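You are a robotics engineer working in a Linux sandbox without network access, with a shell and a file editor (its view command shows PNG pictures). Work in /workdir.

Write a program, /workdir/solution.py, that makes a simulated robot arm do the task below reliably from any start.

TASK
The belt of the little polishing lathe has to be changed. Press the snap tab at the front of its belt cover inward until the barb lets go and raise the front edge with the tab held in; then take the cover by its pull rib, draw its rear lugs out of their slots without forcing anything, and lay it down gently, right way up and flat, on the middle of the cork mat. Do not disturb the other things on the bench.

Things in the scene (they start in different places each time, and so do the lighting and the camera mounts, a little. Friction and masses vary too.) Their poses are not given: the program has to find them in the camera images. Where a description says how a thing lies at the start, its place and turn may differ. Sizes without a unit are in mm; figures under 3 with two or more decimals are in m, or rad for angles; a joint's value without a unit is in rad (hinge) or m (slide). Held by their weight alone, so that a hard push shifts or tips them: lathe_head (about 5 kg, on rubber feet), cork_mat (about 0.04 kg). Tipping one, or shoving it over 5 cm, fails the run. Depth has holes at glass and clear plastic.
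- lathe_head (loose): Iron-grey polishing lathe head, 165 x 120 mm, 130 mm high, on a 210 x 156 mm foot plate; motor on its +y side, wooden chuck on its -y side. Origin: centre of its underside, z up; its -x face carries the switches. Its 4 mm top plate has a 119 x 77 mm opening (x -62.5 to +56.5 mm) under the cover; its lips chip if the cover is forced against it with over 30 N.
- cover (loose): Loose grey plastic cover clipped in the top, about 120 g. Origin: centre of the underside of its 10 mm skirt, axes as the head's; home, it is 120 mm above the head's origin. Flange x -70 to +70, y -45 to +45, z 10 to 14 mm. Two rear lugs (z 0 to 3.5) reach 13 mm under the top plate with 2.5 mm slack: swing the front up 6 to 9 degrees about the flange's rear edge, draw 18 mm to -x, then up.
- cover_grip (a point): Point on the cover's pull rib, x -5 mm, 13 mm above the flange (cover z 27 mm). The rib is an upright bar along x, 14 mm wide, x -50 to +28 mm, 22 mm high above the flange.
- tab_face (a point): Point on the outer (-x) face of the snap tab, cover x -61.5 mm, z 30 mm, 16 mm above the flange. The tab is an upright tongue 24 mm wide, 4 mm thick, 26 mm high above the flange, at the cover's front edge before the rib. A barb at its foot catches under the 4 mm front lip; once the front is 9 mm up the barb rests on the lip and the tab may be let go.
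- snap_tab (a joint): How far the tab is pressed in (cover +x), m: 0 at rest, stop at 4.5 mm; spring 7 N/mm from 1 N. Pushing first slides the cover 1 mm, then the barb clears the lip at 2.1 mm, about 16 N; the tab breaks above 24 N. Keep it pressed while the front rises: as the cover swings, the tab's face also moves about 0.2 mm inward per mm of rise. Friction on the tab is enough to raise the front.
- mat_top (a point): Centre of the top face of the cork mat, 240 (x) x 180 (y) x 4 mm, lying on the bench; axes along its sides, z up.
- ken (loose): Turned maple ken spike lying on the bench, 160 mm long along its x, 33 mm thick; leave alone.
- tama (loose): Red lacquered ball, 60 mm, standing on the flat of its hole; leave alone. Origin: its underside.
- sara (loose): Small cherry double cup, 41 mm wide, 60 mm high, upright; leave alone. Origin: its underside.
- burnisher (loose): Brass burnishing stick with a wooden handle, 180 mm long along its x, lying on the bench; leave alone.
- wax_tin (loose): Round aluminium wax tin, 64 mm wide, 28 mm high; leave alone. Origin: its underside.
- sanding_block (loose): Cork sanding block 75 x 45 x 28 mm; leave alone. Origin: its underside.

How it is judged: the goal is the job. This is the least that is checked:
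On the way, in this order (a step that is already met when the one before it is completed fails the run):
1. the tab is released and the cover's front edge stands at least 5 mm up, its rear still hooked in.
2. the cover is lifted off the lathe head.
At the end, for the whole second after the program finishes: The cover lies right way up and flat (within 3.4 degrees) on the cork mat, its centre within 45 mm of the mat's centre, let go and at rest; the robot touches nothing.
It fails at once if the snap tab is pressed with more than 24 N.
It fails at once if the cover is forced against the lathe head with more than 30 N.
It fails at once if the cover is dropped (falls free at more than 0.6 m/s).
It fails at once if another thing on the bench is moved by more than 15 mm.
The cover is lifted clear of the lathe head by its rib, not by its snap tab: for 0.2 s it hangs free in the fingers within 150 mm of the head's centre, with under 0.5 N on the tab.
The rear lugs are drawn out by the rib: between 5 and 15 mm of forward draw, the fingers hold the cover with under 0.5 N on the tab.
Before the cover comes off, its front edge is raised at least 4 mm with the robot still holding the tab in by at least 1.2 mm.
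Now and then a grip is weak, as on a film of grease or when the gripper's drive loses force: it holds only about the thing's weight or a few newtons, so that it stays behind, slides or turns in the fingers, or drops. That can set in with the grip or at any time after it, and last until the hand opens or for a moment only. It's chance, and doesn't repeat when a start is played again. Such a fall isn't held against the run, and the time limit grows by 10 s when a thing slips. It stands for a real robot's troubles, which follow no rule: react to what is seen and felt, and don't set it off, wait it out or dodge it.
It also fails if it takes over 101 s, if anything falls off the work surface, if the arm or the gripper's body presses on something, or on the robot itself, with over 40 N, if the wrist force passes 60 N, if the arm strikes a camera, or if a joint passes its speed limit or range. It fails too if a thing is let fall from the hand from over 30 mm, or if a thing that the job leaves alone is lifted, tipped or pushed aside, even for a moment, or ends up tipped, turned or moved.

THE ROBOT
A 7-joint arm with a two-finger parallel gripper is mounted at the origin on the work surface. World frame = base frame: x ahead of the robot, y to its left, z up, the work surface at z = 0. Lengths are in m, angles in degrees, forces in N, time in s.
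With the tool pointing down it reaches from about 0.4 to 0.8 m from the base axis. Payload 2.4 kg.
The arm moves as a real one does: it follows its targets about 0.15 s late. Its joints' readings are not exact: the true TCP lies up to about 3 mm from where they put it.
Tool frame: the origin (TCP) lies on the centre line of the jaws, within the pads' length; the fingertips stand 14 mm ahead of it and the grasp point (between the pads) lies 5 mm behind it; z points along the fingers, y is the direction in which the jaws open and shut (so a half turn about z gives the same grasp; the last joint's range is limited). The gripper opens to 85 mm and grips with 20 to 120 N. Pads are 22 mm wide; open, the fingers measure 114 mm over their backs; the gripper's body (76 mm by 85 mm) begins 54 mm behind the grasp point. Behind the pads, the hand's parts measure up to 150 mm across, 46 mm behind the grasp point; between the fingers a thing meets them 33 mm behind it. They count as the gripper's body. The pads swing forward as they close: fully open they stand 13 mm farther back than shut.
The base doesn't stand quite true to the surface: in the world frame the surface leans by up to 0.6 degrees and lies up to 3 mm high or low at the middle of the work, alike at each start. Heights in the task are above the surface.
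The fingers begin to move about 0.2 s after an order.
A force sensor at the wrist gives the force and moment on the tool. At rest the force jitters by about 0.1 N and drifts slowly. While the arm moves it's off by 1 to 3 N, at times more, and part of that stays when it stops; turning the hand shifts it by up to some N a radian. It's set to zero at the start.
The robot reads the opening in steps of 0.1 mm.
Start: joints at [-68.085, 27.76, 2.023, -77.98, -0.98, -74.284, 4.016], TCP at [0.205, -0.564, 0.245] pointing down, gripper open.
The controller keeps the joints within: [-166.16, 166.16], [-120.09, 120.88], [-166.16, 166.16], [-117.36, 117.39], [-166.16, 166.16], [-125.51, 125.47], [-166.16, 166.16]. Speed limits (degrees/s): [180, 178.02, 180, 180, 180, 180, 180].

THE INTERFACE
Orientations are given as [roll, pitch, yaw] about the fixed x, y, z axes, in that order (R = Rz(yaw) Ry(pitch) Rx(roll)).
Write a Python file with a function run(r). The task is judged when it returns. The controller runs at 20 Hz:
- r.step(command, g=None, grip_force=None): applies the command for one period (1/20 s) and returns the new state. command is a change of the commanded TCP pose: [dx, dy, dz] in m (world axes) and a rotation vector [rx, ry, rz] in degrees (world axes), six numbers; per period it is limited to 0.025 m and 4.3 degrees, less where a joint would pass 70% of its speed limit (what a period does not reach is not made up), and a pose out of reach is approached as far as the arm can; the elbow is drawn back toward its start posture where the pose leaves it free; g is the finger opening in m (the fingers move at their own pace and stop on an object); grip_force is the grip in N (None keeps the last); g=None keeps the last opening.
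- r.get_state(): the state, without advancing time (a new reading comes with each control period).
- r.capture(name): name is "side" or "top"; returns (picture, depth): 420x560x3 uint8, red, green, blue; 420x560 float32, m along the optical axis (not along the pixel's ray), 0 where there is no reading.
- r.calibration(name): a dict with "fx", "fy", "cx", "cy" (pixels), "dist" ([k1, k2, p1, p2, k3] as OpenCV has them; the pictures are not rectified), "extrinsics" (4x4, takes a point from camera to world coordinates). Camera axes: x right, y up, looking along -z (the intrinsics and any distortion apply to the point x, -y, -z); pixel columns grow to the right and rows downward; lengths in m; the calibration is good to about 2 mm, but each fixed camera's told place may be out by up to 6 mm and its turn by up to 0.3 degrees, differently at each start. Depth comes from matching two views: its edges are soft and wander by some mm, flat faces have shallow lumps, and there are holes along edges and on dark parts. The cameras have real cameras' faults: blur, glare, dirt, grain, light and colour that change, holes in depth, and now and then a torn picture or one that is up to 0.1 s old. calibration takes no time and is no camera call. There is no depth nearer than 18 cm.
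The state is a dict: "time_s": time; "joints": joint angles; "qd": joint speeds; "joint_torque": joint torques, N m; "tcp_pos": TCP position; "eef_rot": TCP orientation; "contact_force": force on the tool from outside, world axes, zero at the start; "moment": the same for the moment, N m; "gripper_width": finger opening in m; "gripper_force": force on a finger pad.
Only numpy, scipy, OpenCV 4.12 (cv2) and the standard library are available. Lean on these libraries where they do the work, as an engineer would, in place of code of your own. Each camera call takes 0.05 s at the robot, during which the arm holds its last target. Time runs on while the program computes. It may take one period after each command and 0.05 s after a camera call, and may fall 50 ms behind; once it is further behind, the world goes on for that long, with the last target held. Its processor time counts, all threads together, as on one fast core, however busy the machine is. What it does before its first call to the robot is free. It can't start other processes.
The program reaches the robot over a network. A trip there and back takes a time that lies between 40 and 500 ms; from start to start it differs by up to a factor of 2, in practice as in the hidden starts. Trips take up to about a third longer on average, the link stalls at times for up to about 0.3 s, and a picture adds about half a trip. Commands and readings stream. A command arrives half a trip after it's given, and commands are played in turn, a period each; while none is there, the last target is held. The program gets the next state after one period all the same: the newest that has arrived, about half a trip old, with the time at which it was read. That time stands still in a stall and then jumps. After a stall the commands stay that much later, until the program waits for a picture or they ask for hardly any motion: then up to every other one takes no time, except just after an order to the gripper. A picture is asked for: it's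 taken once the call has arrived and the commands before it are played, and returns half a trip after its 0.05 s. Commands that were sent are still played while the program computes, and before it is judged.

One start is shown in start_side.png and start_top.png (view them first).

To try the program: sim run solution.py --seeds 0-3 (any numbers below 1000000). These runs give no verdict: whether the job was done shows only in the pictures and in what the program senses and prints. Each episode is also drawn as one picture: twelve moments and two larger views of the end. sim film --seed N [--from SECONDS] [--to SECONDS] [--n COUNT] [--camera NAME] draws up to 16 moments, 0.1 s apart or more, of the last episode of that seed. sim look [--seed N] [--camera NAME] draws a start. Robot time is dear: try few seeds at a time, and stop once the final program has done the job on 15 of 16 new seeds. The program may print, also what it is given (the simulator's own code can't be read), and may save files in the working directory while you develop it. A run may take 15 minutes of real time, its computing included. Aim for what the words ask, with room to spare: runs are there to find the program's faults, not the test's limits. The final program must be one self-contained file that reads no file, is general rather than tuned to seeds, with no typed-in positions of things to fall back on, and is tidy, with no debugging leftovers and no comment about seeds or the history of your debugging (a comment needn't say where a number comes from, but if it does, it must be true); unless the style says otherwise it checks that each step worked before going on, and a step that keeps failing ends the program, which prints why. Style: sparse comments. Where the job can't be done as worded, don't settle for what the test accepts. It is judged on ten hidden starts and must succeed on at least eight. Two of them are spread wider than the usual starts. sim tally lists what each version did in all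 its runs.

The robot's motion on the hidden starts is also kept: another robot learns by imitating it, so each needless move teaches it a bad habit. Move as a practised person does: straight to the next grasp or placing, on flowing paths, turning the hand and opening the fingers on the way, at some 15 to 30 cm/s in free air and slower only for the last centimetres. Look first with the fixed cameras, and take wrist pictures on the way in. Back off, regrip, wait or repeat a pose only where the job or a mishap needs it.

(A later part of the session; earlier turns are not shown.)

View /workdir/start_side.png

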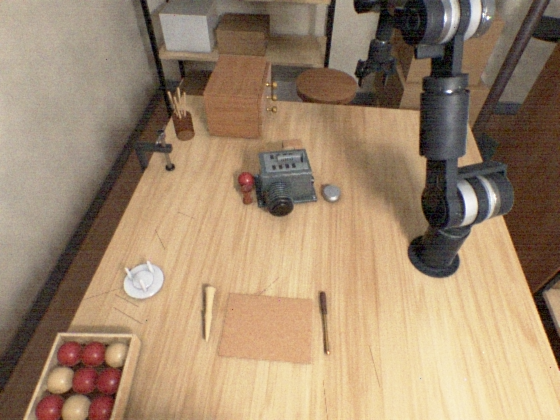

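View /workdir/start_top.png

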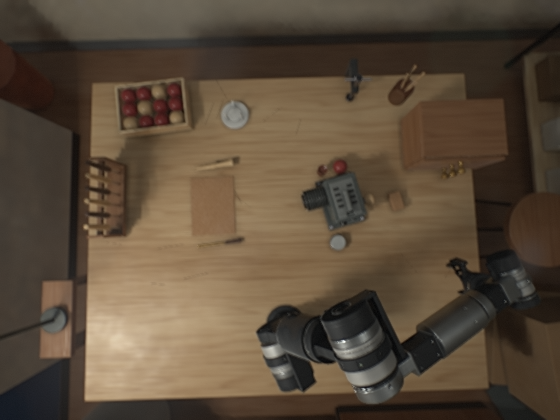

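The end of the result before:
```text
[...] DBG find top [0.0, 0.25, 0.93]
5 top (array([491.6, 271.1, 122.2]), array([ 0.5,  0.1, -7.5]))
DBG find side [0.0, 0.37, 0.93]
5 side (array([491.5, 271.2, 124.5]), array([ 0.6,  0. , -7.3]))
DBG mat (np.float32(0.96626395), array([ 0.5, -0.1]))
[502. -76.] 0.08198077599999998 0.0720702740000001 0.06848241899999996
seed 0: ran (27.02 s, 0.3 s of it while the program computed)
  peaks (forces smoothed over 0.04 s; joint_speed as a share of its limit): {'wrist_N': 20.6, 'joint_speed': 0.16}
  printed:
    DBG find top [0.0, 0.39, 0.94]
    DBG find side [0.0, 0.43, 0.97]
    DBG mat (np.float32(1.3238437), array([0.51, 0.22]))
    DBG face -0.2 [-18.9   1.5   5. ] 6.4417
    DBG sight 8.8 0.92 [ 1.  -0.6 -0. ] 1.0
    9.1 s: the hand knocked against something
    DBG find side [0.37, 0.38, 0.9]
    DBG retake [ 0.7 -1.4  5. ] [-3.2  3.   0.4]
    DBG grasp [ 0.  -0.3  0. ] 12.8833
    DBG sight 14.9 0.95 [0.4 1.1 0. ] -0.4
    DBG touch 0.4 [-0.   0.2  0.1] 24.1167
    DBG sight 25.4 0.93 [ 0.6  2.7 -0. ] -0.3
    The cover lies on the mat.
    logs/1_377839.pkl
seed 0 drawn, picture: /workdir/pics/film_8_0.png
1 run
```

```bash
cd /workdir; python plot.py logs/1_* 3 9.6 1;  python plot.py logs/1_* 11.5 26 2; python shots.py logs/1_*
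```

View /workdir/a.png

View /workdir/pics/film_8_0.png

```text
  3.00 cmd  -85.5   -0.0   52.1 |  -86.4   -3.5   81.2 | F  -2.6  -2.1   0.3 M  0.01  0.08  0.04 g 0.0 0.0 0.0
  3.05 cmd  -85.5   -0.0   49.4 |  -86.1   -1.6   74.2 | F  -2.4  -1.7   0.2 M -0.05  0.08  0.02 g 0.0 0.0 0.0
  3.10 cmd  -85.5   -0.0   47.2 |  -86.2   -0.8   67.7 | F  -2.6  -0.8  -0.2 M -0.05  0.09  0.02 g 0.0 0.0 0.0
  3.15 cmd  -85.5   -0.0   45.4 |  -86.2   -0.6   62.2 | F  -2.7  -1.7  -0.7 M -0.08  0.10  0.02 g 0.0 0.0 0.0
  3.19 cmd  -85.5   -0.0   44.0 |  -86.2   -0.7   58.5 | F  -2.8  -2.1  -0.2 M -0.06  0.10  0.01 g 0.0 0.0 0.0
  3.25 cmd  -85.5   -0.0   42.7 |  -85.9   -0.9   54.4 | F  -2.7  -1.9   0.1 M -0.06  0.08  0.02 g 0.0 0.0 0.0
  3.30 cmd  -85.5   -0.0   41.5 |  -85.7   -1.2   51.6 | F  -2.8  -1.8  -0.3 M -0.07  0.10  0.04 g 0.0 0.0 0.0
  3.35 cmd  -85.5   -0.0   40.2 |  -85.6   -1.4   49.4 | F  -2.9  -2.3   0.0 M -0.08  0.10  0.03 g 0.0 0.0 0.0
  3.40 cmd  -85.5   -0.0   39.0 |  -85.5   -1.3   47.5 | F  -3.1  -2.0   0.1 M -0.07  0.11  0.02 g 0.0 0.0 0.0
  3.45 cmd  -84.8   -0.0   39.0 |  -85.4   -1.1   45.9 | F  -3.2  -1.8   0.1 M -0.08  0.11  0.02 g None 0.0 0.0
  3.50 cmd  -84.0   -0.0   39.0 |  -85.3   -1.0   44.5 | F  -3.0  -1.4  -0.1 M -0.04  0.11  0.03 g None 0.0 0.0
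  3.54 cmd  -83.3   -0.0   39.0 |  -85.3   -0.9   43.4 | F  -2.9  -1.6  -0.4 M -0.07  0.11  0.02 g None 0.0 0.0
  3.60 cmd  -82.5   -0.0   39.0 |  -85.2   -0.7   42.0 | F  -3.3  -1.7  -0.5 M -0.06  0.09  0.03 g None 0.0 0.0
  3.65 cmd  -81.8   -0.0   39.0 |  -85.3   -0.6   40.9 | F  -3.0  -1.8  -0.3 M -0.06  0.09  0.03 g None 0.0 0.0
  3.70 cmd  -81.0   -0.0   39.0 |  -85.6   -0.5   39.9 | F  -3.1  -1.8  -0.3 M -0.08  0.11  0.03 g None 0.0 0.0
  3.74 cmd  -80.3   -0.0   39.0 |  -85.4   -0.4   39.4 | F  -3.2  -1.8  -0.4 M -0.06  0.11  0.03 g None 0.0 0.0
  3.79 cmd  -79.9   -0.0   39.0 |  -84.5   -0.4   39.3 | F  -2.9  -1.9  -0.1 M -0.07  0.10  0.03 g None 0.0 0.0
  3.85 cmd  -79.2   -0.0   39.0 |  -83.0   -0.4   39.6 | F  -2.7  -1.9   0.0 M -0.06  0.10  0.01 g None 0.0 0.0
  3.90 cmd  -78.4   -0.0   39.0 |  -81.8   -0.3   39.7 | F  -2.8  -2.0  -0.3 M -0.07  0.10  0.01 g None 0.0 0.0
  3.94 cmd  -77.7   -0.0   39.0 |  -81.0   -0.3   39.8 | F  -3.1  -1.6  -0.3 M -0.07  0.10  0.02 g None 0.0 0.0
  3.99 cmd  -76.9   -0.0   39.0 |  -80.3   -0.3   39.9 | F  -3.1  -1.5   0.1 M -0.07  0.10  0.03 g None 0.0 0.0
  4.04 cmd  -76.2   -0.0   39.0 |  -79.8   -0.3   39.9 | F  -3.1  -1.5   0.1 M -0.05  0.10  0.03 g None 0.0 0.0
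  4.09 cmd  -75.4   -0.0   39.0 |  -79.2   -0.3   39.9 | F  -3.1  -1.5  -0.0 M -0.06  0.10  0.03 g None 0.0 0.0
  4.15 cmd  -74.7   -0.0   39.0 |  -78.4   -0.3   39.9 | F  -3.0  -1.6  -0.1 M -0.07  0.11  0.02 g None 0.0 0.0
  4.19 cmd  -73.9   -0.0   39.0 |  -77.8   -0.3   39.9 | F  -2.9  -1.7  -0.1 M -0.06  0.10 -0.00 g None 0.0 0.0
  4.24 cmd  -73.2   -0.0   39.0 |  -77.0   -0.3   39.9 | F  -2.8  -1.7   0.1 M -0.06  0.09  0.04 g None 0.0 0.0
  4.30 cmd  -72.4   -0.0   39.0 |  -76.2   -0.3   39.9 | F  -2.7  -1.7  -0.1 M -0.07  0.09  0.03 g None 0.0 0.0
  4.35 cmd  -71.7   -0.0   39.0 |  -75.4   -0.3   39.9 | F  -2.9  -1.9  -0.4 M -0.09  0.10  0.04 g None 0.0 0.0
  4.40 cmd  -70.9   -0.0   39.0 |  -74.7   -0.3   39.9 | F  -3.3  -1.7  -0.3 M -0.08  0.13  0.03 g None 0.0 0.0
  4.45 cmd  -70.2   -0.0   39.0 |  -73.9   -0.3   39.9 | F  -2.9  -1.6  -0.5 M -0.07  0.11  0.04 g None 0.0 0.0
  4.49 cmd  -69.4   -0.0   39.0 |  -73.4   -0.3   39.9 | F  -3.3  -1.6  -0.1 M -0.07  0.15  0.02 g None 0.0 0.2
  4.54 cmd  -68.7   -0.0   39.0 |  -72.7   -0.3   39.9 | F  -3.6  -1.5   0.6 M -0.03  0.29  0.03 g None 0.0 0.6
  4.60 cmd  -67.9   -0.0   39.0 |  -72.4   -0.4   39.9 | F  -6.2  -1.3   2.3 M -0.01  0.68  0.04 g None 0.0 1.7
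  4.65 cmd  -67.2   -0.0   39.0 |  -72.1   -0.4   39.9 | F  -8.2  -1.2   3.6 M  0.02  1.03  0.03 g None 0.0 2.6
  4.70 cmd  -66.9   -0.0   39.2 |  -71.8   -0.4   39.9 | F -10.3  -1.1   5.1 M  0.09  1.37  0.03 g None 0.0 3.6
  4.74 cmd  -66.6   -0.0   39.4 |  -71.6   -0.4   39.9 | F -11.5  -0.9   6.1 M  0.09  1.58  0.05 g None 0.0 4.3
  4.79 cmd  -66.4   -0.0   39.7 |  -71.3   -0.4   39.8 | F -13.1  -0.8   7.0 M  0.12  1.85  0.03 g None 0.0 5.0
  4.84 cmd  -66.1   -0.0   39.9 |  -71.1   -0.4   39.8 | F -14.6  -0.4   8.2 M  0.18  2.11  0.03 g None 0.0 5.8
  4.89 cmd  -65.9   -0.0   40.1 |  -70.9   -0.4   39.9 | F -15.6  -0.3   8.6 M  0.18  2.29  0.05 g None 0.0 6.4
  4.95 cmd  -65.6   -0.0   40.3 |  -70.8   -0.4   39.9 | F -16.4  -0.2   8.3 M  0.22  2.44  0.05 g None 0.0 6.7
  4.99 cmd  -65.6   -0.0   40.3 |  -70.7   -0.4   40.0 | F -16.6  -0.4   7.8 M  0.20  2.52  0.05 g None 0.0 6.9
  5.04 cmd  -65.6   -0.0   40.3 |  -70.6   -0.4   40.0 | F -17.1  -0.5   7.0 M  0.20  2.57  0.03 g None 0.0 7.0
  5.09 cmd  -65.6   -0.0   40.3 |  -70.6   -0.4   40.1 | F -17.3  -0.4   6.2 M  0.18  2.62  0.05 g None 0.0 7.1
  5.15 cmd  -65.6   -0.0   40.3 |  -70.5   -0.4   40.2 | F -17.7  -0.6   5.5 M  0.17  2.68  0.06 g None 0.0 7.3
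  5.20 cmd  -65.6   -0.0   40.3 |  -70.4   -0.4   40.2 | F -17.8  -0.6   5.3 M  0.17  2.72  0.05 g None 0.0 7.4
  5.25 cmd  -65.4   -0.0   40.4 |  -70.4   -0.4   40.2 | F -17.9  -0.7   5.5 M  0.18  2.74  0.03 g None 0.0 7.4
  5.30 cmd  -65.3   -0.0   40.5 |  -70.4   -0.4   40.2 | F -17.8  -0.4   5.3 M  0.18  2.74  0.05 g None 0.0 7.4
  5.35 cmd  -65.1   -0.0   40.5 |  -70.4   -0.4   40.2 | F -17.8  -0.4   5.5 M  0.18  2.73  0.05 g None 0.0 7.4
  5.39 cmd  -65.0   -0.0   40.5 |  -70.4   -0.4   40.2 | F -17.9  -0.5   5.2 M  0.18  2.73  0.03 g None 0.0 7.4
  5.44 cmd  -64.8   -0.0   40.6 |  -70.4   -0.4   40.2 | F -18.0  -0.5   5.1 M  0.17  2.77  0.05 g None 0.0 7.4
  5.49 cmd  -64.7   -0.0   40.6 |  -70.4   -0.4   40.2 | F -17.9  -0.6   4.9 M  0.17  2.77  0.04 g None 0.0 7.5
  5.54 cmd  -64.5   -0.0   40.6 |  -70.3   -0.4   40.3 | F -18.1  -0.6   4.7 M  0.18  2.80  0.04 g None 0.0 7.6
  5.59 cmd  -64.4   -0.0   40.6 |  -70.3   -0.4   40.3 | F -18.6  -0.6   4.8 M  0.18  2.84  0.04 g None 0.0 7.7
  5.65 cmd  -64.2   -0.0   40.7 |  -70.2   -0.4   40.3 | F -18.9  -0.5   5.0 M  0.17  2.91  0.04 g None 0.0 7.9
  5.70 cmd  -64.1   -0.0   40.7 |  -70.2   -0.4   40.3 | F -19.1  -0.5   5.1 M  0.18  2.95  0.04 g None 0.0 8.0
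  5.74 cmd  -63.9   -0.0   40.8 |  -70.2   -0.4   40.3 | F -19.1  -0.4   5.2 M  0.19  3.00  0.06 g None 0.0 8.1
  5.80 cmd  -63.8   -0.0   40.8 |  -70.1   -0.4   40.3 | F -19.6  -0.4   5.1 M  0.20  3.06  0.04 g None 0.0 8.3
  5.85 cmd  -63.6   -0.0   40.8 |  -70.1   -0.5   40.3 | F -19.8  -0.4   5.2 M  0.19  3.11  0.04 g None 0.0 8.4
  5.90 cmd  -63.5   -0.0   40.8 |  -70.0   -0.5   40.3 | F -20.0  -0.4   5.3 M  0.23  3.14  0.05 g None 0.0 8.6
  5.94 cmd  -63.4   -0.0   40.9 |  -70.0   -0.5   40.3 | F -20.2  -0.3   5.2 M  0.20  3.19  0.03 g None 0.0 8.7
  6.00 cmd  -63.3   -0.0   40.9 |  -69.9   -0.5   40.3 | F -20.4  -0.2   5.4 M  0.20  3.23  0.05 g None 0.0 8.8
  6.04 cmd  -63.3   -0.0   41.0 |  -69.9   -0.5   40.3 | F -20.7  -0.3   5.4 M  0.19  3.28  0.06 g None 0.0 8.9
  6.10 cmd  -63.2   -0.0   41.0 |  -69.8   -0.5   40.3 | F -21.1  -0.1   5.5 M  0.22  3.33  0.06 g None 0.0 9.1
  6.15 cmd  -63.1   -0.0   41.0 |  -69.8   -0.5   40.3 | F -21.2  -0.2   5.4 M  0.21  3.38  0.04 g None 0.0 9.2
  6.19 cmd  -63.1   -0.0   41.1 |  -69.8   -0.5   40.4 | F -21.4  -0.2   5.2 M  0.23  3.39  0.04 g None 0.0 9.2
  6.24 cmd  -63.1   -0.0   41.1 |  -69.7   -0.5   40.4 | F -21.6  -0.1   5.2 M  0.22  3.40  0.04 g None 0.0 9.3
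  6.29 cmd  -63.0   -0.0   41.1 |  -69.7   -0.5   40.4 | F -21.6  -0.3   5.2 M  0.21  3.45  0.06 g None 0.0 9.4
  6.34 cmd  -63.0   -0.0   41.2 |  -69.7   -0.5   40.4 | F -21.6  -0.2   5.1 M  0.22  3.45  0.05 g None 0.0 9.4
  6.40 cmd  -62.9   -0.0   41.2 |  -69.7   -0.5   40.4 | F -21.7  -0.2   5.0 M  0.22  3.46  0.04 g None 0.0 9.4
  6.44 cmd  -62.9   -0.0   41.2 |  -69.7   -0.5   40.4 | F -21.8  -0.1   4.9 M  0.22  3.48  0.05 g None 0.0 9.5
  6.49 cmd  -62.9   -0.0   41.3 |  -69.7   -0.5   40.4 | F -21.8  -0.2   4.7 M  0.22  3.49  0.05 g None 0.0 9.5
  6.55 cmd  -62.8   -0.0   41.5 |  -69.6   -0.5   40.4 | F -21.8  -0.2   4.6 M  0.22  3.49  0.06 g None 0.0 9.5
  6.60 cmd  -62.7   -0.0   41.8 |  -69.6   -0.5   40.4 | F -21.8  -0.2   4.5 M  0.20  3.50  0.04 g None 0.0 9.5
  6.64 cmd  -62.6   -0.0   42.3 |  -69.6   -0.5   40.4 | F -21.8  -0.2   4.4 M  0.22  3.50  0.05 g None 0.0 9.5
  6.70 cmd  -62.4   -0.0   42.8 |  -69.6   -0.5   40.5 | F -21.7  -0.1   4.1 M  0.20  3.48  0.04 g None 0.0 9.4
  6.75 cmd  -62.2   -0.0   43.4 |  -69.6   -0.5   40.5 | F -21.5  -0.2   3.4 M  0.18  3.45  0.05 g None 0.0 9.3
  6.80 cmd  -62.0   -0.0   44.0 |  -69.6   -0.5   40.7 | F -21.6  -0.3   2.9 M  0.20  3.41  0.04 g None 0.0 9.3
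  6.85 cmd  -61.8   -0.0   44.8 |  -69.6   -0.5   40.9 | F -21.3  -0.3   2.8 M  0.20  3.42  0.02 g None 0.0 9.2
  6.90 cmd  -61.5   -0.0   45.5 |  -69.5   -0.5   41.3 | F -21.7  -0.4   3.2 M  0.17  3.42  0.05 g None 0.0 9.3
  6.94 cmd  -61.3   -0.0   46.3 |  -69.4   -0.5   41.7 | F -21.7  -0.3   2.9 M  0.17  3.45  0.04 g None 0.0 9.3
  7.00 cmd  -61.1   -0.0   47.1 |  -69.2   -0.4   42.4 | F -21.9  -0.5   2.9 M  0.14  3.47  0.03 g None 0.0 9.4
  7.05 cmd  -60.8   -0.0   47.9 |  -69.0   -0.4   43.0 | F -21.8  -1.1   3.1 M  0.08  3.49  0.04 g None 0.0 9.5
  7.10 cmd  -60.6   -0.0   48.6 |  -68.8   -0.4   43.7 | F -22.1  -0.8   3.3 M  0.07  3.51  0.03 g None 0.0 9.5
  7.15 cmd  -60.4   -0.0   49.4 |  -68.6   -0.4   44.4 | F -22.1  -0.9   3.6 M  0.02  3.54  0.04 g None 0.0 9.6
  7.19 cmd  -60.1   -0.0   50.1 |  -68.4   -0.4   45.1 | F -22.1  -1.0   3.6 M  0.02  3.56  0.04 g None 0.0 9.7
  7.24 cmd  -59.9   -0.0   50.7 |  -68.2   -0.4   45.9 | F -22.0  -0.9   3.1 M  0.03  3.57  0.03 g None 0.0 9.7
  7.30 cmd  -59.7   -0.0   51.3 |  -68.0   -0.5   46.8 | F -22.1  -0.8   3.5 M  0.11  3.58  0.04 g None 0.0 9.8
  7.35 cmd  -59.5   -0.0   51.8 |  -67.7   -0.5   47.6 | F -22.0  -0.4   4.0 M  0.17  3.57  0.05 g None 0.0 9.8
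  7.39 cmd  -59.4   -0.0   52.3 |  -67.5   -0.6   48.3 | F -22.3  -0.2   4.3 M  0.20  3.58  0.06 g None 0.0 9.8
  7.44 cmd  -59.3   -0.0   52.6 |  -67.3   -0.6   49.1 | F -22.4   0.1   3.9 M  0.23  3.58  0.04 g None -0.0 9.8
  7.50 cmd  -59.3   -0.0   52.8 |  -67.1   -0.7   49.9 | F -22.2   0.2   4.3 M  0.28  3.61  0.02 g None -0.0 9.9
  7.54 cmd  -59.2   -0.0   52.8 |  -66.9   -0.7   50.4 | F -22.3   0.7   4.3 M  0.30  3.62  0.04 g None -0.0 9.9
  7.59 cmd  -59.2   -0.0   52.8 |  -66.7   -0.7   51.0 | F -22.4   0.4   4.4 M  0.29  3.64  0.04 g None -0.0 10.0
  7.65 cmd  -59.2   -0.0   52.8 |  -66.5   -0.7   51.5 | F -22.6   0.1   4.6 M  0.27  3.67  0.05 g None -0.0 10.1
  7.70 cmd  -59.2   -0.0   52.8 |  -66.4   -0.7   51.9 | F -22.7   0.1   4.6 M  0.24  3.69  0.05 g None -0.0 10.1
  7.75 cmd  -59.9   -0.0   52.6 |  -66.3   -0.6   52.1 | F -22.9  -0.4   4.7 M  0.13  3.71  0.02 g None 0.0 10.2
  7.80 cmd  -60.6   -0.0   52.4 |  -66.2   -0.5   52.2 | F -22.8  -0.7   4.7 M  0.04  3.74  0.05 g None 0.0 10.2
  7.84 cmd  -61.3   -0.0   52.3 |  -66.2   -0.4   52.3 | F -22.7  -1.2   4.9 M -0.02  3.75  0.04 g None 0.0 10.2
  7.90 cmd  -62.0   -0.0   52.1 |  -66.2   -0.4   52.4 | F -22.7  -1.0   4.7 M  0.01  3.69  0.05 g None 0.0 10.2
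  7.95 cmd  -62.7   -0.0   51.9 |  -66.3   -0.5   52.4 | F -22.4  -0.6   4.7 M  0.12  3.66  0.03 g None 0.0 10.0
  8.00 cmd  -63.5   -0.0   51.6 |  -66.3   -0.6   52.4 | F -22.2  -0.3   4.6 M  0.15  3.60  0.04 g None 0.0 9.9
  8.05 cmd  -64.5   -0.0   51.4 |  -66.5   -0.6   52.3 | F -21.1   0.0   4.4 M  0.20  3.39  0.03 g None 0.0 9.4
  8.10 cmd  -65.4   -0.0   51.1 |  -66.8   -0.7   52.0 | F -20.1   0.2   4.7 M  0.19  3.24  0.04 g None 0.0 9.0
  8.14 cmd  -66.3   -0.0   50.9 |  -67.0   -0.6   51.8 | F -19.4  -0.4   4.6 M  0.15  3.05  0.02 g None 0.0 8.4
  8.20 cmd  -67.3   -0.0   50.6 |  -67.3   -0.6   51.5 | F -17.9  -0.5   4.2 M  0.13  2.79  0.05 g None 0.0 7.7
  8.25 cmd  -68.2   -0.0   50.3 |  -67.6   -0.6   51.4 | F -16.4  -0.9   4.0 M  0.12  2.50  0.03 g None 0.0 7.0
  8.29 cmd  -69.0   -0.0   50.3 |  -67.9   -0.6   51.3 | F -15.2  -0.8   3.5 M  0.10  2.30  0.01 g 50.0 0.0 6.3
  8.35 cmd  -69.7   -0.0   50.3 |  -68.3   -0.6   51.1 | F -13.6  -1.3   3.3 M  0.05  1.97  0.03 g 50.0 0.0 5.4
  8.39 cmd  -70.4   -0.0   50.3 |  -68.6   -0.5   50.9 | F -12.2  -1.3   2.8 M  0.04  1.73  0.02 g 50.0 0.0 4.7
  8.45 cmd  -71.1   -0.0   50.3 |  -69.0   -0.5   50.7 | F -10.5  -1.3   2.1 M  0.02  1.38  0.03 g 50.0 0.0 3.8
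  8.50 cmd  -71.8   -0.0   50.3 |  -69.3   -0.5   50.6 | F  -8.7  -1.3   1.4 M -0.02  1.09  0.02 g 50.0 0.0 3.0
  8.55 cmd  -72.5   -0.0   50.3 |  -69.6   -0.5   50.6 | F  -7.4  -1.5   0.9 M -0.04  0.85  0.03 g 50.0 0.0 2.3
  8.59 cmd  -73.2   -0.0   50.3 |  -69.8   -0.5   50.6 | F  -6.3  -1.5   0.5 M -0.02  0.67  0.03 g 50.0 1.3 1.8
  8.65 cmd  -73.2   -0.0   50.3 |  -69.9   -0.4   50.6 | F  -5.0  -1.8  -0.0 M -0.00  0.44  0.01 g 50.0 9.6 1.2
  8.70 cmd  -73.2   -0.0   50.3 |  -70.2   -0.3   50.7 | F  -4.0  -1.5  -0.1 M  0.00  0.25  0.04 g 50.0 17.0 0.6
  8.75 cmd  -73.2   -0.0   50.3 |  -70.7   -0.2   50.9 | F  -3.0  -1.3   0.1 M -0.03  0.08  0.04 g 50.0 24.6 0.1
  8.80 cmd  -73.2   -0.0   50.3 |  -71.2   -0.2   51.1 | F  -2.6  -1.6   0.2 M -0.07  0.03  0.03 g 50.0 32.0 0.0
  9.09 cmd  -71.3   -0.0   50.0 |  -72.7   -0.3   51.4 | F  -3.0  -1.9   0.3 M -0.07  0.04  0.04 g None 50.0 0.0
  9.15 cmd  -71.3   -0.0   50.0 |  -72.8   -0.3   51.3 | F  -2.9  -1.8   0.2 M -0.07  0.03  0.02 g 40.0 50.0 0.0
  9.20 cmd  -71.1   -0.0   52.0 |  -72.8   -0.3   51.3 | F  -2.9  -1.9   0.2 M -0.07  0.04  0.01 g None 50.0 0.0
  9.24 cmd  -71.0   -0.0   53.9 |  -72.8   -0.3   51.3 | F  -2.9  -1.8   0.3 M -0.08  0.04  0.02 g None 50.0 0.0
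  9.29 cmd  -70.8   -0.0   56.2 |  -72.8   -0.3   51.3 | F  -2.9  -1.8   0.2 M -0.08  0.07  0.02 g None 50.0 0.0
  9.34 cmd  -70.5   -0.0   59.1 |  -72.6   -0.3   51.3 | F  -2.9  -1.6   0.1 M -0.06  0.06  0.03 g None 50.0 0.0
  9.40 cmd  -70.2   -0.0   62.8 |  -71.9   -0.4   51.9 | F  -3.0  -1.9   0.1 M -0.06  0.03  0.03 g None 50.0 0.0
  9.44 cmd  -69.8   -0.0   67.5 |  -71.6   -0.4   52.8 | F  -3.2  -1.8   0.4 M -0.09  0.04  0.03 g None 48.5 0.0
  9.50 cmd  -69.2   -0.0   73.6 |  -71.2   -0.3   54.3 | F  -2.9  -1.8  -0.3 M -0.07  0.03  0.04 g None 41.0 0.0
  9.55 cmd  -68.6   -0.0   81.1 |  -71.0   -0.2   56.1 | F  -2.8  -1.8  -0.4 M -0.06  0.06  0.03 g None 40.0 0.0
  9.59 cmd  -67.9   -0.0   88.9 |  -70.8   -0.1   58.2 | F  -2.5  -1.7   0.1 M -0.07  0.03  0.03 g None 40.0 0.0
 11.58 cmd   -3.0   -0.0   42.5 |   -2.3   -0.3   53.3 | F  -3.0  -1.5  -0.1 M -0.07  0.06  0.01 g 40.0 40.0 0.0
 11.68 cmd   -3.2   -0.0   40.0 |   -2.4   -0.5   49.1 | F  -2.7  -2.0   0.5 M -0.07  0.05  0.03 g 40.0 40.0 0.0
 11.78 cmd   -3.2   -0.0   40.0 |   -2.6   -0.6   45.9 | F  -2.5  -1.9   0.2 M -0.08  0.05  0.03 g 32.5 40.0 0.0
 11.88 cmd   -3.2   -0.0   40.0 |   -2.7   -0.5   43.2 | F  -2.8  -2.0  -0.2 M -0.08  0.05  0.05 g 29.5 40.0 0.0
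 11.98 cmd   -3.2   -0.0   40.0 |   -3.0   -0.5   41.6 | F  -2.6  -1.7   0.0 M -0.08  0.04  0.01 g 26.5 40.0 0.0
 12.08 cmd   -3.2   -0.0   40.0 |   -2.9   -0.4   41.3 | F  -2.7  -1.7   0.1 M -0.07  0.04  0.04 g 23.5 32.9 0.0
 12.18 cmd   -3.2   -0.0   40.0 |   -2.9   -0.5   41.3 | F  -2.7  -1.7   0.1 M -0.06  0.04  0.02 g 20.5 29.7 0.0
 12.28 cmd   -3.2   -0.0   40.0 |   -2.9   -0.5   41.2 | F  -2.7  -1.7   0.0 M -0.05  0.06  0.04 g 17.5 26.8 0.0
 12.38 cmd   -3.2   -0.0   40.0 |   -2.9   -0.5   41.2 | F  -2.8  -1.6  -0.0 M -0.06  0.06  0.01 g 14.5 24.1 0.0
 12.48 cmd   -3.2   -0.0   40.0 |   -3.0   -0.5   41.2 | F  -2.7  -1.7   0.2 M -0.05  0.04  0.02 g 11.5 20.9 0.0
 12.58 cmd   -3.2   -0.0   40.0 |   -3.0   -0.4   41.0 | F  -2.6  -1.4   0.1 M -0.04  0.03  0.04 g 0.0 17.8 0.0
 12.68 cmd   -3.2   -0.0   40.0 |   -3.0   -0.5   41.0 | F  -2.9  -1.4   0.3 M -0.11  0.09  0.04 g 0.0 15.1 0.3
 12.78 cmd   -3.2   -0.2   40.0 |   -3.0   -1.0   41.1 | F  -2.5  -2.5   1.9 M -0.22  0.01  0.02 g 0.0 13.3 26.2
 12.88 cmd   -3.2   -0.3   40.1 |   -3.0   -0.9   41.1 | F  -2.5  -2.7   2.0 M -0.29  0.00  0.04 g 0.0 13.3 26.2
 12.97 cmd   -3.1   -0.3   40.3 |   -3.0   -0.9   41.1 | F  -2.4  -2.7   1.9 M -0.29  0.01  0.00 g None 13.3 26.2
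 13.08 cmd   -2.9   -0.3   40.8 |   -3.0   -0.9   41.1 | F  -2.4  -2.7   2.0 M -0.27  0.01 -0.02 g None 13.3 26.2
 13.18 cmd   -2.6   -0.3   41.4 |   -3.1   -1.0   41.0 | F  -1.8  -2.7   4.3 M -0.25 -0.10  0.01 g None 13.3 26.5
 13.28 cmd   -2.3   -0.3   42.3 |   -3.4   -1.0   41.2 | F  -2.2  -3.0   0.3 M -0.27 -0.20  0.01 g None 13.3 26.0
 13.38 cmd   -2.0   -0.4   43.0 |   -3.3   -0.9   41.5 | F  -2.8  -4.5   0.6 M -0.61 -0.18  0.05 g None 13.3 26.1
 13.48 cmd   -1.7   -0.7   43.6 |   -2.9   -0.9   42.3 | F  -4.2  -4.8   0.7 M -0.70  0.00  0.04 g None 13.3 26.0
 13.57 cmd   -1.4   -0.8   44.1 |   -2.5   -0.9   43.0 | F  -3.8  -4.9   0.6 M -0.70  0.03  0.06 g None 13.3 26.0
 13.68 cmd   -1.3   -0.9   44.3 |   -1.9   -0.9   43.8 | F  -3.6  -4.5   0.6 M -0.65  0.04  0.05 g None 13.3 26.0
 13.78 cmd   -1.7   -1.1   44.3 |   -1.5   -0.9   44.4 | F  -3.5  -4.3   0.6 M -0.59  0.03  0.03 g None 13.3 26.0
 13.88 cmd   -2.8   -1.2   44.3 |   -1.3   -0.9   44.8 | F  -3.7  -4.0   0.4 M -0.53  0.04  0.02 g None 13.3 26.0
 13.98 cmd   -4.5   -1.2   44.3 |   -1.2   -1.0   44.9 | F  -3.0  -3.5   0.2 M -0.47 -0.10  0.00 g None 13.3 26.0
 14.08 cmd   -6.6   -1.2   44.3 |   -1.2   -1.0   44.9 | F  -2.4  -3.3   0.3 M -0.41 -0.18  0.02 g None 13.3 26.0
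 14.18 cmd   -8.9   -1.3   44.3 |   -2.5   -0.9   44.9 | F  -1.9  -4.3   0.7 M -0.62 -0.32  0.00 g None 13.3 26.0
 14.28 cmd  -11.4   -1.5   44.3 |   -4.5   -0.9   44.9 | F  -1.8  -4.3   0.2 M -0.58 -0.31 -0.03 g None 13.3 26.0
 14.38 cmd  -13.9   -1.6   44.3 |   -7.1   -1.1   45.0 | F  -2.2  -2.5   0.3 M -0.19 -0.18  0.01 g None 13.3 26.0
 14.48 cmd  -16.2   -1.4   44.3 |   -9.7   -1.4   45.1 | F  -2.6  -1.6   0.1 M -0.07 -0.14  0.04 g None 13.3 25.9
 14.57 cmd  -18.3   -1.4   44.3 |  -12.1   -2.0   45.1 | F  -2.6  -2.0  -0.2 M -0.08 -0.10  0.04 g None 13.3 25.9
 14.68 cmd  -20.0   -1.5   44.3 |  -14.7   -2.0   45.2 | F  -2.7  -1.6  -0.7 M -0.06 -0.07  0.02 g None 13.3 25.9
 14.78 cmd  -21.1   -1.4   44.3 |  -16.8   -1.8   45.2 | F  -2.6  -1.7  -0.6 M -0.05 -0.08  0.03 g None 13.3 25.8
 14.88 cmd  -21.5   -1.4   44.3 |  -18.8   -1.8   45.2 | F  -2.7  -2.0  -1.1 M -0.06 -0.07  0.02 g None 13.3 25.8
 15.22 cmd  -21.5   -1.4   46.3 |  -21.2   -1.7   45.2 | F  -2.9  -1.8  -0.8 M -0.06 -0.03  0.04 g None 13.3 25.8
 15.32 cmd  -21.5   -1.4   48.2 |  -21.2   -1.7   45.2 | F  -2.8  -1.9  -0.9 M -0.07 -0.05  0.03 g None 13.3 25.8
 15.42 cmd  -21.5   -1.4   51.1 |  -21.2   -1.7   45.6 | F  -2.8  -2.0  -1.1 M -0.07 -0.06  0.03 g None 13.3 25.8
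 15.52 cmd  -21.5   -1.3   55.8 |  -22.1   -1.7   46.9 | F  -3.4  -2.1  -1.3 M -0.07 -0.01  0.04 g None 13.3 25.8
 15.62 cmd  -21.6   -1.2   63.5 |  -21.9   -1.7   49.7 | F  -2.2  -1.5  -1.3 M -0.04 -0.05  0.03 g None 13.3 25.8
 15.72 cmd  -21.7   -0.9   76.1 |  -21.7   -1.7   53.3 | F  -2.5  -1.4  -1.1 M -0.05 -0.03  0.02 g None 13.3 25.8
 15.82 cmd  -23.4    3.5   89.6 |  -21.8   -1.8   59.0 | F  -2.9  -1.7  -1.6 M -0.06 -0.03  0.03 g None 13.3 25.8
 15.93 cmd  -27.1   13.2   97.1 |  -22.0   -1.7   69.3 | F  -2.6  -1.4  -2.4 M -0.08 -0.02  0.02 g None 13.3 25.8
 16.02 cmd  -33.2   29.5   98.9 |  -22.3   -0.2   82.3 | F  -2.3  -2.9  -0.8 M -0.12 -0.05  0.03 g None 13.3 25.8
 16.12 cmd  -41.6   51.7   98.7 |  -23.9    5.1   92.5 | F  -3.1  -2.4  -0.8 M -0.12  0.05  0.04 g None 13.3 25.8
 16.22 cmd  -50.3   74.8   98.4 |  -27.3   17.0   99.2 | F  -1.8  -2.8  -0.5 M -0.12 -0.08  0.03 g None 13.3 25.8
 16.32 cmd  -59.0   98.0   98.2 |  -36.0   37.3  100.0 | F  -2.3  -2.1  -1.0 M -0.11 -0.02  0.02 g None 13.3 25.8
 16.42 cmd  -67.8  121.2   97.9 |  -43.9   58.0   99.8 | F  -3.3  -2.9  -0.9 M -0.07 -0.02  0.05 g None 13.3 25.8
 16.52 cmd  -76.5  144.3   97.6 |  -53.2   83.1   99.8 | F  -3.1  -1.3  -0.8 M -0.07 -0.02  0.02 g None 13.3 25.8
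 16.62 cmd  -85.2  167.5   97.4 |  -62.0  106.3   99.6 | F  -2.9  -1.6  -1.8 M -0.07  0.01  0.03 g None 13.3 25.8
 16.73 cmd  -93.9  190.6   97.1 |  -70.8  129.4   99.4 | F  -3.1  -0.9  -1.4 M -0.06  0.01  0.03 g None 13.3 25.8
 16.82 cmd -102.6  213.8   96.9 |  -79.5  152.5   99.2 | F  -2.5  -0.9  -0.4 M -0.07 -0.00  0.02 g None 13.3 25.8
 16.92 cmd -111.4  236.9   96.6 |  -87.6  173.7   99.0 | F  -2.7  -1.8  -1.9 M -0.08  0.01  0.03 g None 13.3 25.8
 17.02 cmd -120.1  260.1   96.3 |  -97.2  199.0   98.6 | F  -3.2  -1.6  -0.3 M -0.05  0.03  0.03 g None 13.3 25.8
 17.12 cmd -128.8  283.2   96.1 | -105.5  220.5   98.4 | F  -3.0  -1.2  -0.4 M -0.06  0.06  0.02 g None 13.3 25.8
 17.23 cmd -137.5  306.4   95.8 | -115.0  245.5   98.1 | F  -2.5  -2.1  -1.8 M -0.07  0.06  0.02 g None 13.3 25.8
 17.32 cmd -146.2  329.6   95.5 | -123.8  268.5   97.8 | F  -3.4  -1.7  -1.5 M -0.07  0.07  0.02 g None 13.3 25.8
 17.42 cmd -154.6  351.7   93.0 | -131.9  289.7   97.6 | F  -3.3  -1.8  -2.5 M -0.07  0.07  0.03 g None 13.3 25.8
 17.52 cmd -161.7  370.5   87.2 | -141.5  314.6   97.3 | F  -3.0  -0.6  -2.7 M -0.06  0.07  0.02 g None 13.3 25.8
 17.62 cmd -167.6  386.4   78.1 | -151.0  336.8   96.2 | F  -3.2  -0.7  -2.1 M -0.05  0.09  0.02 g None 13.3 25.8
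 17.72 cmd -172.4  399.3   65.3 | -158.2  356.1   93.1 | F  -4.3  -1.2  -1.2 M -0.03  0.11  0.02 g None 13.3 25.8
 17.82 cmd -176.0  408.7   49.2 | -164.9  374.2   86.6 | F  -2.7  -1.7  -1.0 M -0.03  0.09  0.01 g None 13.3 25.8
 17.92 cmd -178.2  414.9   30.0 | -170.1  389.8   76.9 | F  -3.1  -0.6  -1.1 M -0.04  0.12  0.02 g None 13.3 25.8
 18.02 cmd -179.3  417.9    6.9 | -173.7  403.2   62.2 | F  -3.2  -1.6  -1.3 M -0.03  0.08  0.02 g None 13.3 25.8
 18.12 cmd -179.3  418.1  -17.5 | -177.6  412.3   44.3 | F  -3.3  -1.4  -1.5 M -0.02  0.10  0.02 g None 13.3 25.8
 18.23 cmd -179.2  417.9  -36.5 | -179.5  417.7   23.6 | F  -3.2  -2.5  -1.2 M -0.02  0.13  0.01 g None 13.3 25.8
 18.32 cmd -179.1  417.8  -49.5 | -180.3  419.7    0.4 | F  -2.5  -1.3  -0.7 M -0.06  0.09  0.03 g None 13.3 25.8
 18.43 cmd -179.1  417.7  -58.2 | -180.8  419.5  -21.8 | F  -3.6  -1.6  -1.5 M -0.05  0.10  0.03 g None 13.3 25.8
 18.52 cmd -179.0  417.7  -64.1 | -181.0  419.1  -37.7 | F  -3.3  -2.0  -2.2 M -0.07  0.09  0.02 g None 13.3 25.8
 18.62 cmd -179.0  417.6  -68.0 | -180.5  418.7  -49.8 | F  -3.4  -1.2  -2.0 M -0.06  0.10  0.01 g None 13.3 25.8
 18.73 cmd -179.0  417.6  -70.7 | -179.5  418.1  -58.3 | F  -3.1  -1.7  -1.8 M -0.07  0.11  0.02 g None 13.3 25.8
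 18.82 cmd -179.0  417.6  -72.5 | -178.8  417.6  -63.1 | F  -3.1  -1.1  -1.6 M -0.07  0.09  0.02 g None 13.3 25.8
 18.92 cmd -179.0  417.6  -73.9 | -178.7  417.5  -66.9 | F  -2.4  -1.7  -1.6 M -0.07  0.08  0.02 g None 13.3 25.8
 19.02 cmd -179.0  417.5  -75.4 | -178.7  417.5  -69.5 | F  -2.7  -2.1  -1.7 M -0.07  0.07  0.02 g None 13.3 25.8
 19.12 cmd -178.9  417.5  -76.9 | -178.6  417.4  -71.5 | F  -2.8  -1.9  -1.2 M -0.06  0.09  0.04 g None 13.3 25.8
 19.22 cmd -178.9  417.5  -76.9 | -178.7  417.4  -73.0 | F  -3.0  -1.5  -1.2 M -0.05  0.09  0.01 g None 13.3 25.8
 19.32 cmd -178.9  417.5  -77.4 | -178.7  417.3  -74.8 | F  -2.9  -1.7  -1.7 M -0.07  0.10  0.03 g None 13.3 25.8
 19.42 cmd -178.9  417.5  -77.7 | -179.0  417.0  -75.8 | F  -2.9  -1.8  -1.7 M -0.07  0.11  0.04 g None 13.3 25.8
 19.52 cmd -178.9  417.5  -77.7 | -179.2  416.8  -76.3 | F  -2.8  -1.7  -1.4 M -0.05  0.08  0.01 g None 13.3 25.8
 19.62 cmd -178.9  417.5  -77.8 | -179.4  416.7  -76.9 | F  -2.7  -1.4  -1.5 M -0.06  0.10  0.03 g None 13.3 25.8
 19.72 cmd -178.9  417.5  -78.3 | -179.5  416.5  -77.2 | F  -3.0  -1.6  -1.2 M -0.06  0.12  0.03 g None 13.3 25.8
 19.82 cmd -178.9  417.5  -78.4 | -179.2  416.8  -77.0 | F  -2.9  -1.7  -1.1 M -0.07  0.09  0.03 g None 13.3 25.8
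 19.93 cmd -178.9  417.5  -78.4 | -178.9  417.1  -77.2 | F  -2.8  -1.6  -1.3 M -0.06  0.08 -0.01 g None 13.3 25.8
 20.02 cmd -178.9  417.5  -78.5 | -178.9  417.1  -77.4 | F  -2.9  -1.5  -1.5 M -0.07  0.09  0.03 g None 13.3 25.8
 20.12 cmd -178.9  417.5  -78.7 | -178.9  417.1  -77.5 | F  -2.9  -1.5  -1.3 M -0.06  0.10  0.02 g None 13.3 25.8
 20.22 cmd -178.9  417.5  -78.7 | -178.8  417.2  -77.5 | F  -2.9  -1.5  -1.3 M -0.06  0.11  0.04 g None 13.3 25.8
 20.32 cmd -178.9  417.5  -78.7 | -178.8  417.2  -77.6 | F  -2.8  -1.5  -1.4 M -0.06  0.08  0.03 g None 13.3 25.8
 20.43 cmd -178.9  417.5  -78.9 | -178.8  417.2  -77.7 | F  -2.8  -1.7  -1.5 M -0.06  0.08  0.02 g None 13.3 25.8
 20.52 cmd -178.9  417.5  -79.0 | -178.8  417.2  -77.8 | F  -2.7  -1.6  -1.3 M -0.05  0.12  0.02 g None 13.3 25.8
 20.62 cmd -178.9  417.5  -79.0 | -178.8  417.2  -77.8 | F  -2.8  -1.5  -1.4 M -0.06  0.10  0.02 g None 13.3 25.8
 20.73 cmd -178.9  417.5  -79.1 | -178.8  417.2  -78.0 | F  -2.9  -1.5  -1.5 M -0.07  0.09  0.01 g None 13.3 25.8
 20.82 cmd -178.9  417.5  -79.2 | -178.8  417.2  -78.0 | F  -2.8  -1.7  -1.3 M -0.06  0.09  0.01 g None 13.3 25.8
 20.93 cmd -178.9  417.5  -79.2 | -178.7  417.2  -78.1 | F  -2.9  -1.6  -1.5 M -0.07  0.10  0.01 g None 13.3 25.8
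 21.02 cmd -178.9  417.5  -79.3 | -178.7  417.2  -78.2 | F  -2.9  -1.5  -1.3 M -0.04  0.10  0.02 g None 13.3 25.8
 21.12 cmd -178.9  417.5  -79.4 | -178.8  417.2  -78.2 | F  -2.9  -1.6  -1.4 M -0.06  0.09  0.02 g None 13.3 25.8
 21.23 cmd -178.9  417.5  -79.5 | -178.8  417.2  -78.3 | F  -2.7  -1.6  -1.4 M -0.06  0.10  0.05 g None 13.3 25.8
 21.32 cmd -178.9  417.5  -79.6 | -178.8  417.2  -78.4 | F  -2.8  -1.6  -1.4 M -0.05  0.10  0.01 g None 13.3 25.8
 21.43 cmd -178.9  417.5  -79.6 | -178.8  417.2  -78.5 | F  -2.8  -1.4  -1.4 M -0.06  0.09  0.01 g None 13.3 25.8
 21.52 cmd -178.9  417.5  -79.7 | -178.8  417.2  -78.5 | F  -2.9  -1.4  -1.4 M -0.06  0.09  0.03 g None 13.3 25.8
 21.62 cmd -178.9  417.5  -79.8 | -178.8  417.2  -78.6 | F  -2.9  -1.5  -1.4 M -0.06  0.09  0.00 g None 13.3 25.8
 21.73 cmd -178.9  417.5  -79.9 | -178.8  417.2  -78.7 | F  -2.8  -1.5  -1.3 M -0.05  0.09  0.01 g None 13.3 25.8
 21.82 cmd -178.9  417.5  -79.9 | -178.8  417.2  -78.8 | F  -2.7  -1.4  -1.4 M -0.05  0.09  0.01 g None 13.3 25.8
 21.93 cmd -178.9  417.5  -80.0 | -178.8  417.2  -78.9 | F  -2.9  -1.4  -1.4 M -0.08  0.10  0.02 g None 13.3 25.8
 22.02 cmd -178.9  417.5  -80.1 | -178.8  417.2  -78.9 | F  -2.8  -1.4  -1.4 M -0.05  0.10  0.02 g None 13.3 25.8
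 22.12 cmd -178.9  417.5  -80.2 | -178.8  417.2  -79.0 | F  -2.9  -1.5  -1.4 M -0.06  0.10  0.02 g None 13.3 25.8
 22.22 cmd -178.9  417.5  -80.2 | -178.8  417.2  -79.1 | F  -2.8  -1.5  -1.4 M -0.07  0.08  0.03 g None 13.3 25.8
 22.32 cmd -178.9  417.5  -80.3 | -178.8  417.2  -79.2 | F  -2.9  -1.4  -1.4 M -0.06  0.08  0.00 g None 13.3 25.8
 22.43 cmd -178.9  417.5  -80.4 | -178.8  417.2  -79.2 | F  -2.8  -1.4  -1.3 M -0.03  0.10  0.02 g None 13.3 25.8
 22.52 cmd -178.9  417.5  -80.5 | -178.8  417.2  -79.3 | F  -2.9  -1.4  -1.4 M -0.05  0.10  0.02 g None 13.3 25.8
 22.62 cmd -178.9  417.5  -80.5 | -178.8  417.2  -79.4 | F  -2.8  -1.5  -1.4 M -0.06  0.09  0.02 g None 13.3 25.8
 22.72 cmd -178.9  417.5  -80.6 | -178.8  417.2  -79.5 | F  -2.8  -1.5  -1.3 M -0.05  0.09  0.02 g None 13.3 25.8
 22.82 cmd -178.9  417.5  -80.7 | -178.8  417.2  -79.5 | F  -2.9  -1.2  -1.6 M -0.05  0.08  0.05 g None 13.3 25.8
 22.93 cmd -178.9  417.5  -80.8 | -178.8  417.2  -79.6 | F  -2.8  -1.3  -1.3 M -0.07  0.11  0.04 g None 13.3 25.8
 23.02 cmd -178.9  417.5  -80.9 | -178.8  417.2  -79.7 | F  -2.9  -1.5  -1.3 M -0.05  0.10  0.01 g None 13.3 25.8
 23.12 cmd -178.9  417.5  -80.9 | -178.8  417.2  -79.8 | F  -2.8  -1.5  -1.4 M -0.07  0.08  0.02 g None 13.3 25.8
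 23.23 cmd -178.9  417.5  -81.0 | -178.8  417.2  -79.9 | F  -3.0  -1.4  -1.4 M -0.07  0.08  0.02 g None 13.3 25.8
 23.32 cmd -178.9  417.5  -81.1 | -178.8  417.2  -79.9 | F  -2.9  -1.4  -1.4 M -0.06  0.08  0.02 g None 13.3 25.8
 23.43 cmd -178.9  417.5  -81.2 | -178.8  417.2  -80.0 | F  -2.8  -1.5  -1.4 M -0.06  0.11  0.05 g None 13.3 25.8
 23.52 cmd -178.9  417.5  -81.2 | -178.8  417.2  -80.1 | F  -2.9  -1.4  -1.4 M -0.06  0.09  0.02 g None 13.3 25.8
 23.62 cmd -178.9  417.5  -81.3 | -178.8  417.2  -80.2 | F  -2.9  -1.6  -1.5 M -0.06  0.09  0.01 g None 13.3 25.8
 23.73 cmd -178.9  417.5  -81.4 | -178.8  417.2  -80.2 | F  -2.9  -1.6  -1.3 M -0.09  0.09  0.02 g None 13.3 25.8
 23.82 cmd -178.9  417.5  -81.5 | -178.8  417.2  -80.3 | F  -2.8  -1.5  -1.3 M -0.07  0.11  0.02 g None 13.3 25.8
 23.92 cmd -178.9  417.5  -81.5 | -178.8  417.2  -80.4 | F  -2.8  -1.7  -1.5 M -0.07  0.09  0.02 g None 13.3 25.8
 24.02 cmd -178.9  417.5  -81.6 | -178.8  417.2  -80.5 | F  -2.9  -1.5  -1.5 M -0.06  0.10  0.02 g None 13.3 25.8
 24.12 cmd -178.9  417.5  -81.7 | -178.8  417.2  -80.5 | F  -2.8  -1.5  -1.5 M -0.07  0.10  0.02 g None 13.3 25.8
 24.23 cmd -178.9  417.5  -81.7 | -178.8  417.2  -80.6 | F  -2.7  -1.5  -1.3 M -0.06  0.08  0.00 g 40.0 13.3 25.8
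 24.32 cmd -178.9  417.5  -81.7 | -178.8  417.2  -80.7 | F  -2.7  -1.7  -1.4 M -0.07  0.08  0.02 g 40.0 13.3 25.8
 24.42 cmd -178.9  417.5  -81.7 | -178.8  417.2  -80.7 | F  -2.8  -1.7  -1.4 M -0.06  0.09  0.02 g 40.0 13.3 25.8
 24.52 cmd -178.9  417.5  -81.7 | -178.7  417.3  -80.7 | F  -2.8  -1.7   0.2 M -0.06  0.09  0.02 g 40.0 22.9 0.0
 24.62 cmd -178.9  417.5  -77.8 | -178.6  417.3  -80.6 | F  -2.9  -1.4   0.1 M -0.06  0.08  0.02 g None 36.6 0.0
 24.73 cmd -178.9  417.5  -72.6 | -178.6  417.3  -80.6 | F  -3.1  -1.5   0.0 M -0.06  0.10  0.02 g None 40.0 0.0
 24.82 cmd -178.9  417.5  -64.1 | -178.8  417.2  -79.9 | F  -2.9  -1.5  -0.7 M -0.06  0.09  0.03 g None 40.0 0.0
 24.92 cmd -178.9  417.5  -50.5 | -179.0  416.9  -76.5 | F  -2.9  -1.7  -0.5 M -0.06  0.10  0.03 g None 40.0 0.0
 25.02 cmd -178.9  417.5  -36.3 | -179.0  417.0  -69.1 | F  -2.6  -1.9  -0.9 M -0.08  0.08  0.02 g None 40.0 0.0
 25.12 cmd -178.9  417.5  -26.6 | -179.0  417.0  -58.2 | F  -3.1  -2.1  -0.8 M -0.07  0.09  0.02 g None 40.0 0.0
 25.22 cmd -178.9  417.5  -20.0 | -178.6  417.3  -45.3 | F  -2.3  -2.2   0.6 M -0.07  0.09  0.03 g None 40.0 0.0
 25.32 cmd -178.9  417.5  -15.6 | -178.2  417.8  -32.4 | F  -3.0  -1.9   0.4 M -0.05  0.10  0.03 g None 40.0 0.0
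 25.43 cmd -178.9  417.5  -11.7 | -178.3  417.7  -23.1 | F  -2.9  -1.7  -0.2 M -0.04  0.09  0.03 g None 40.0 0.0
```

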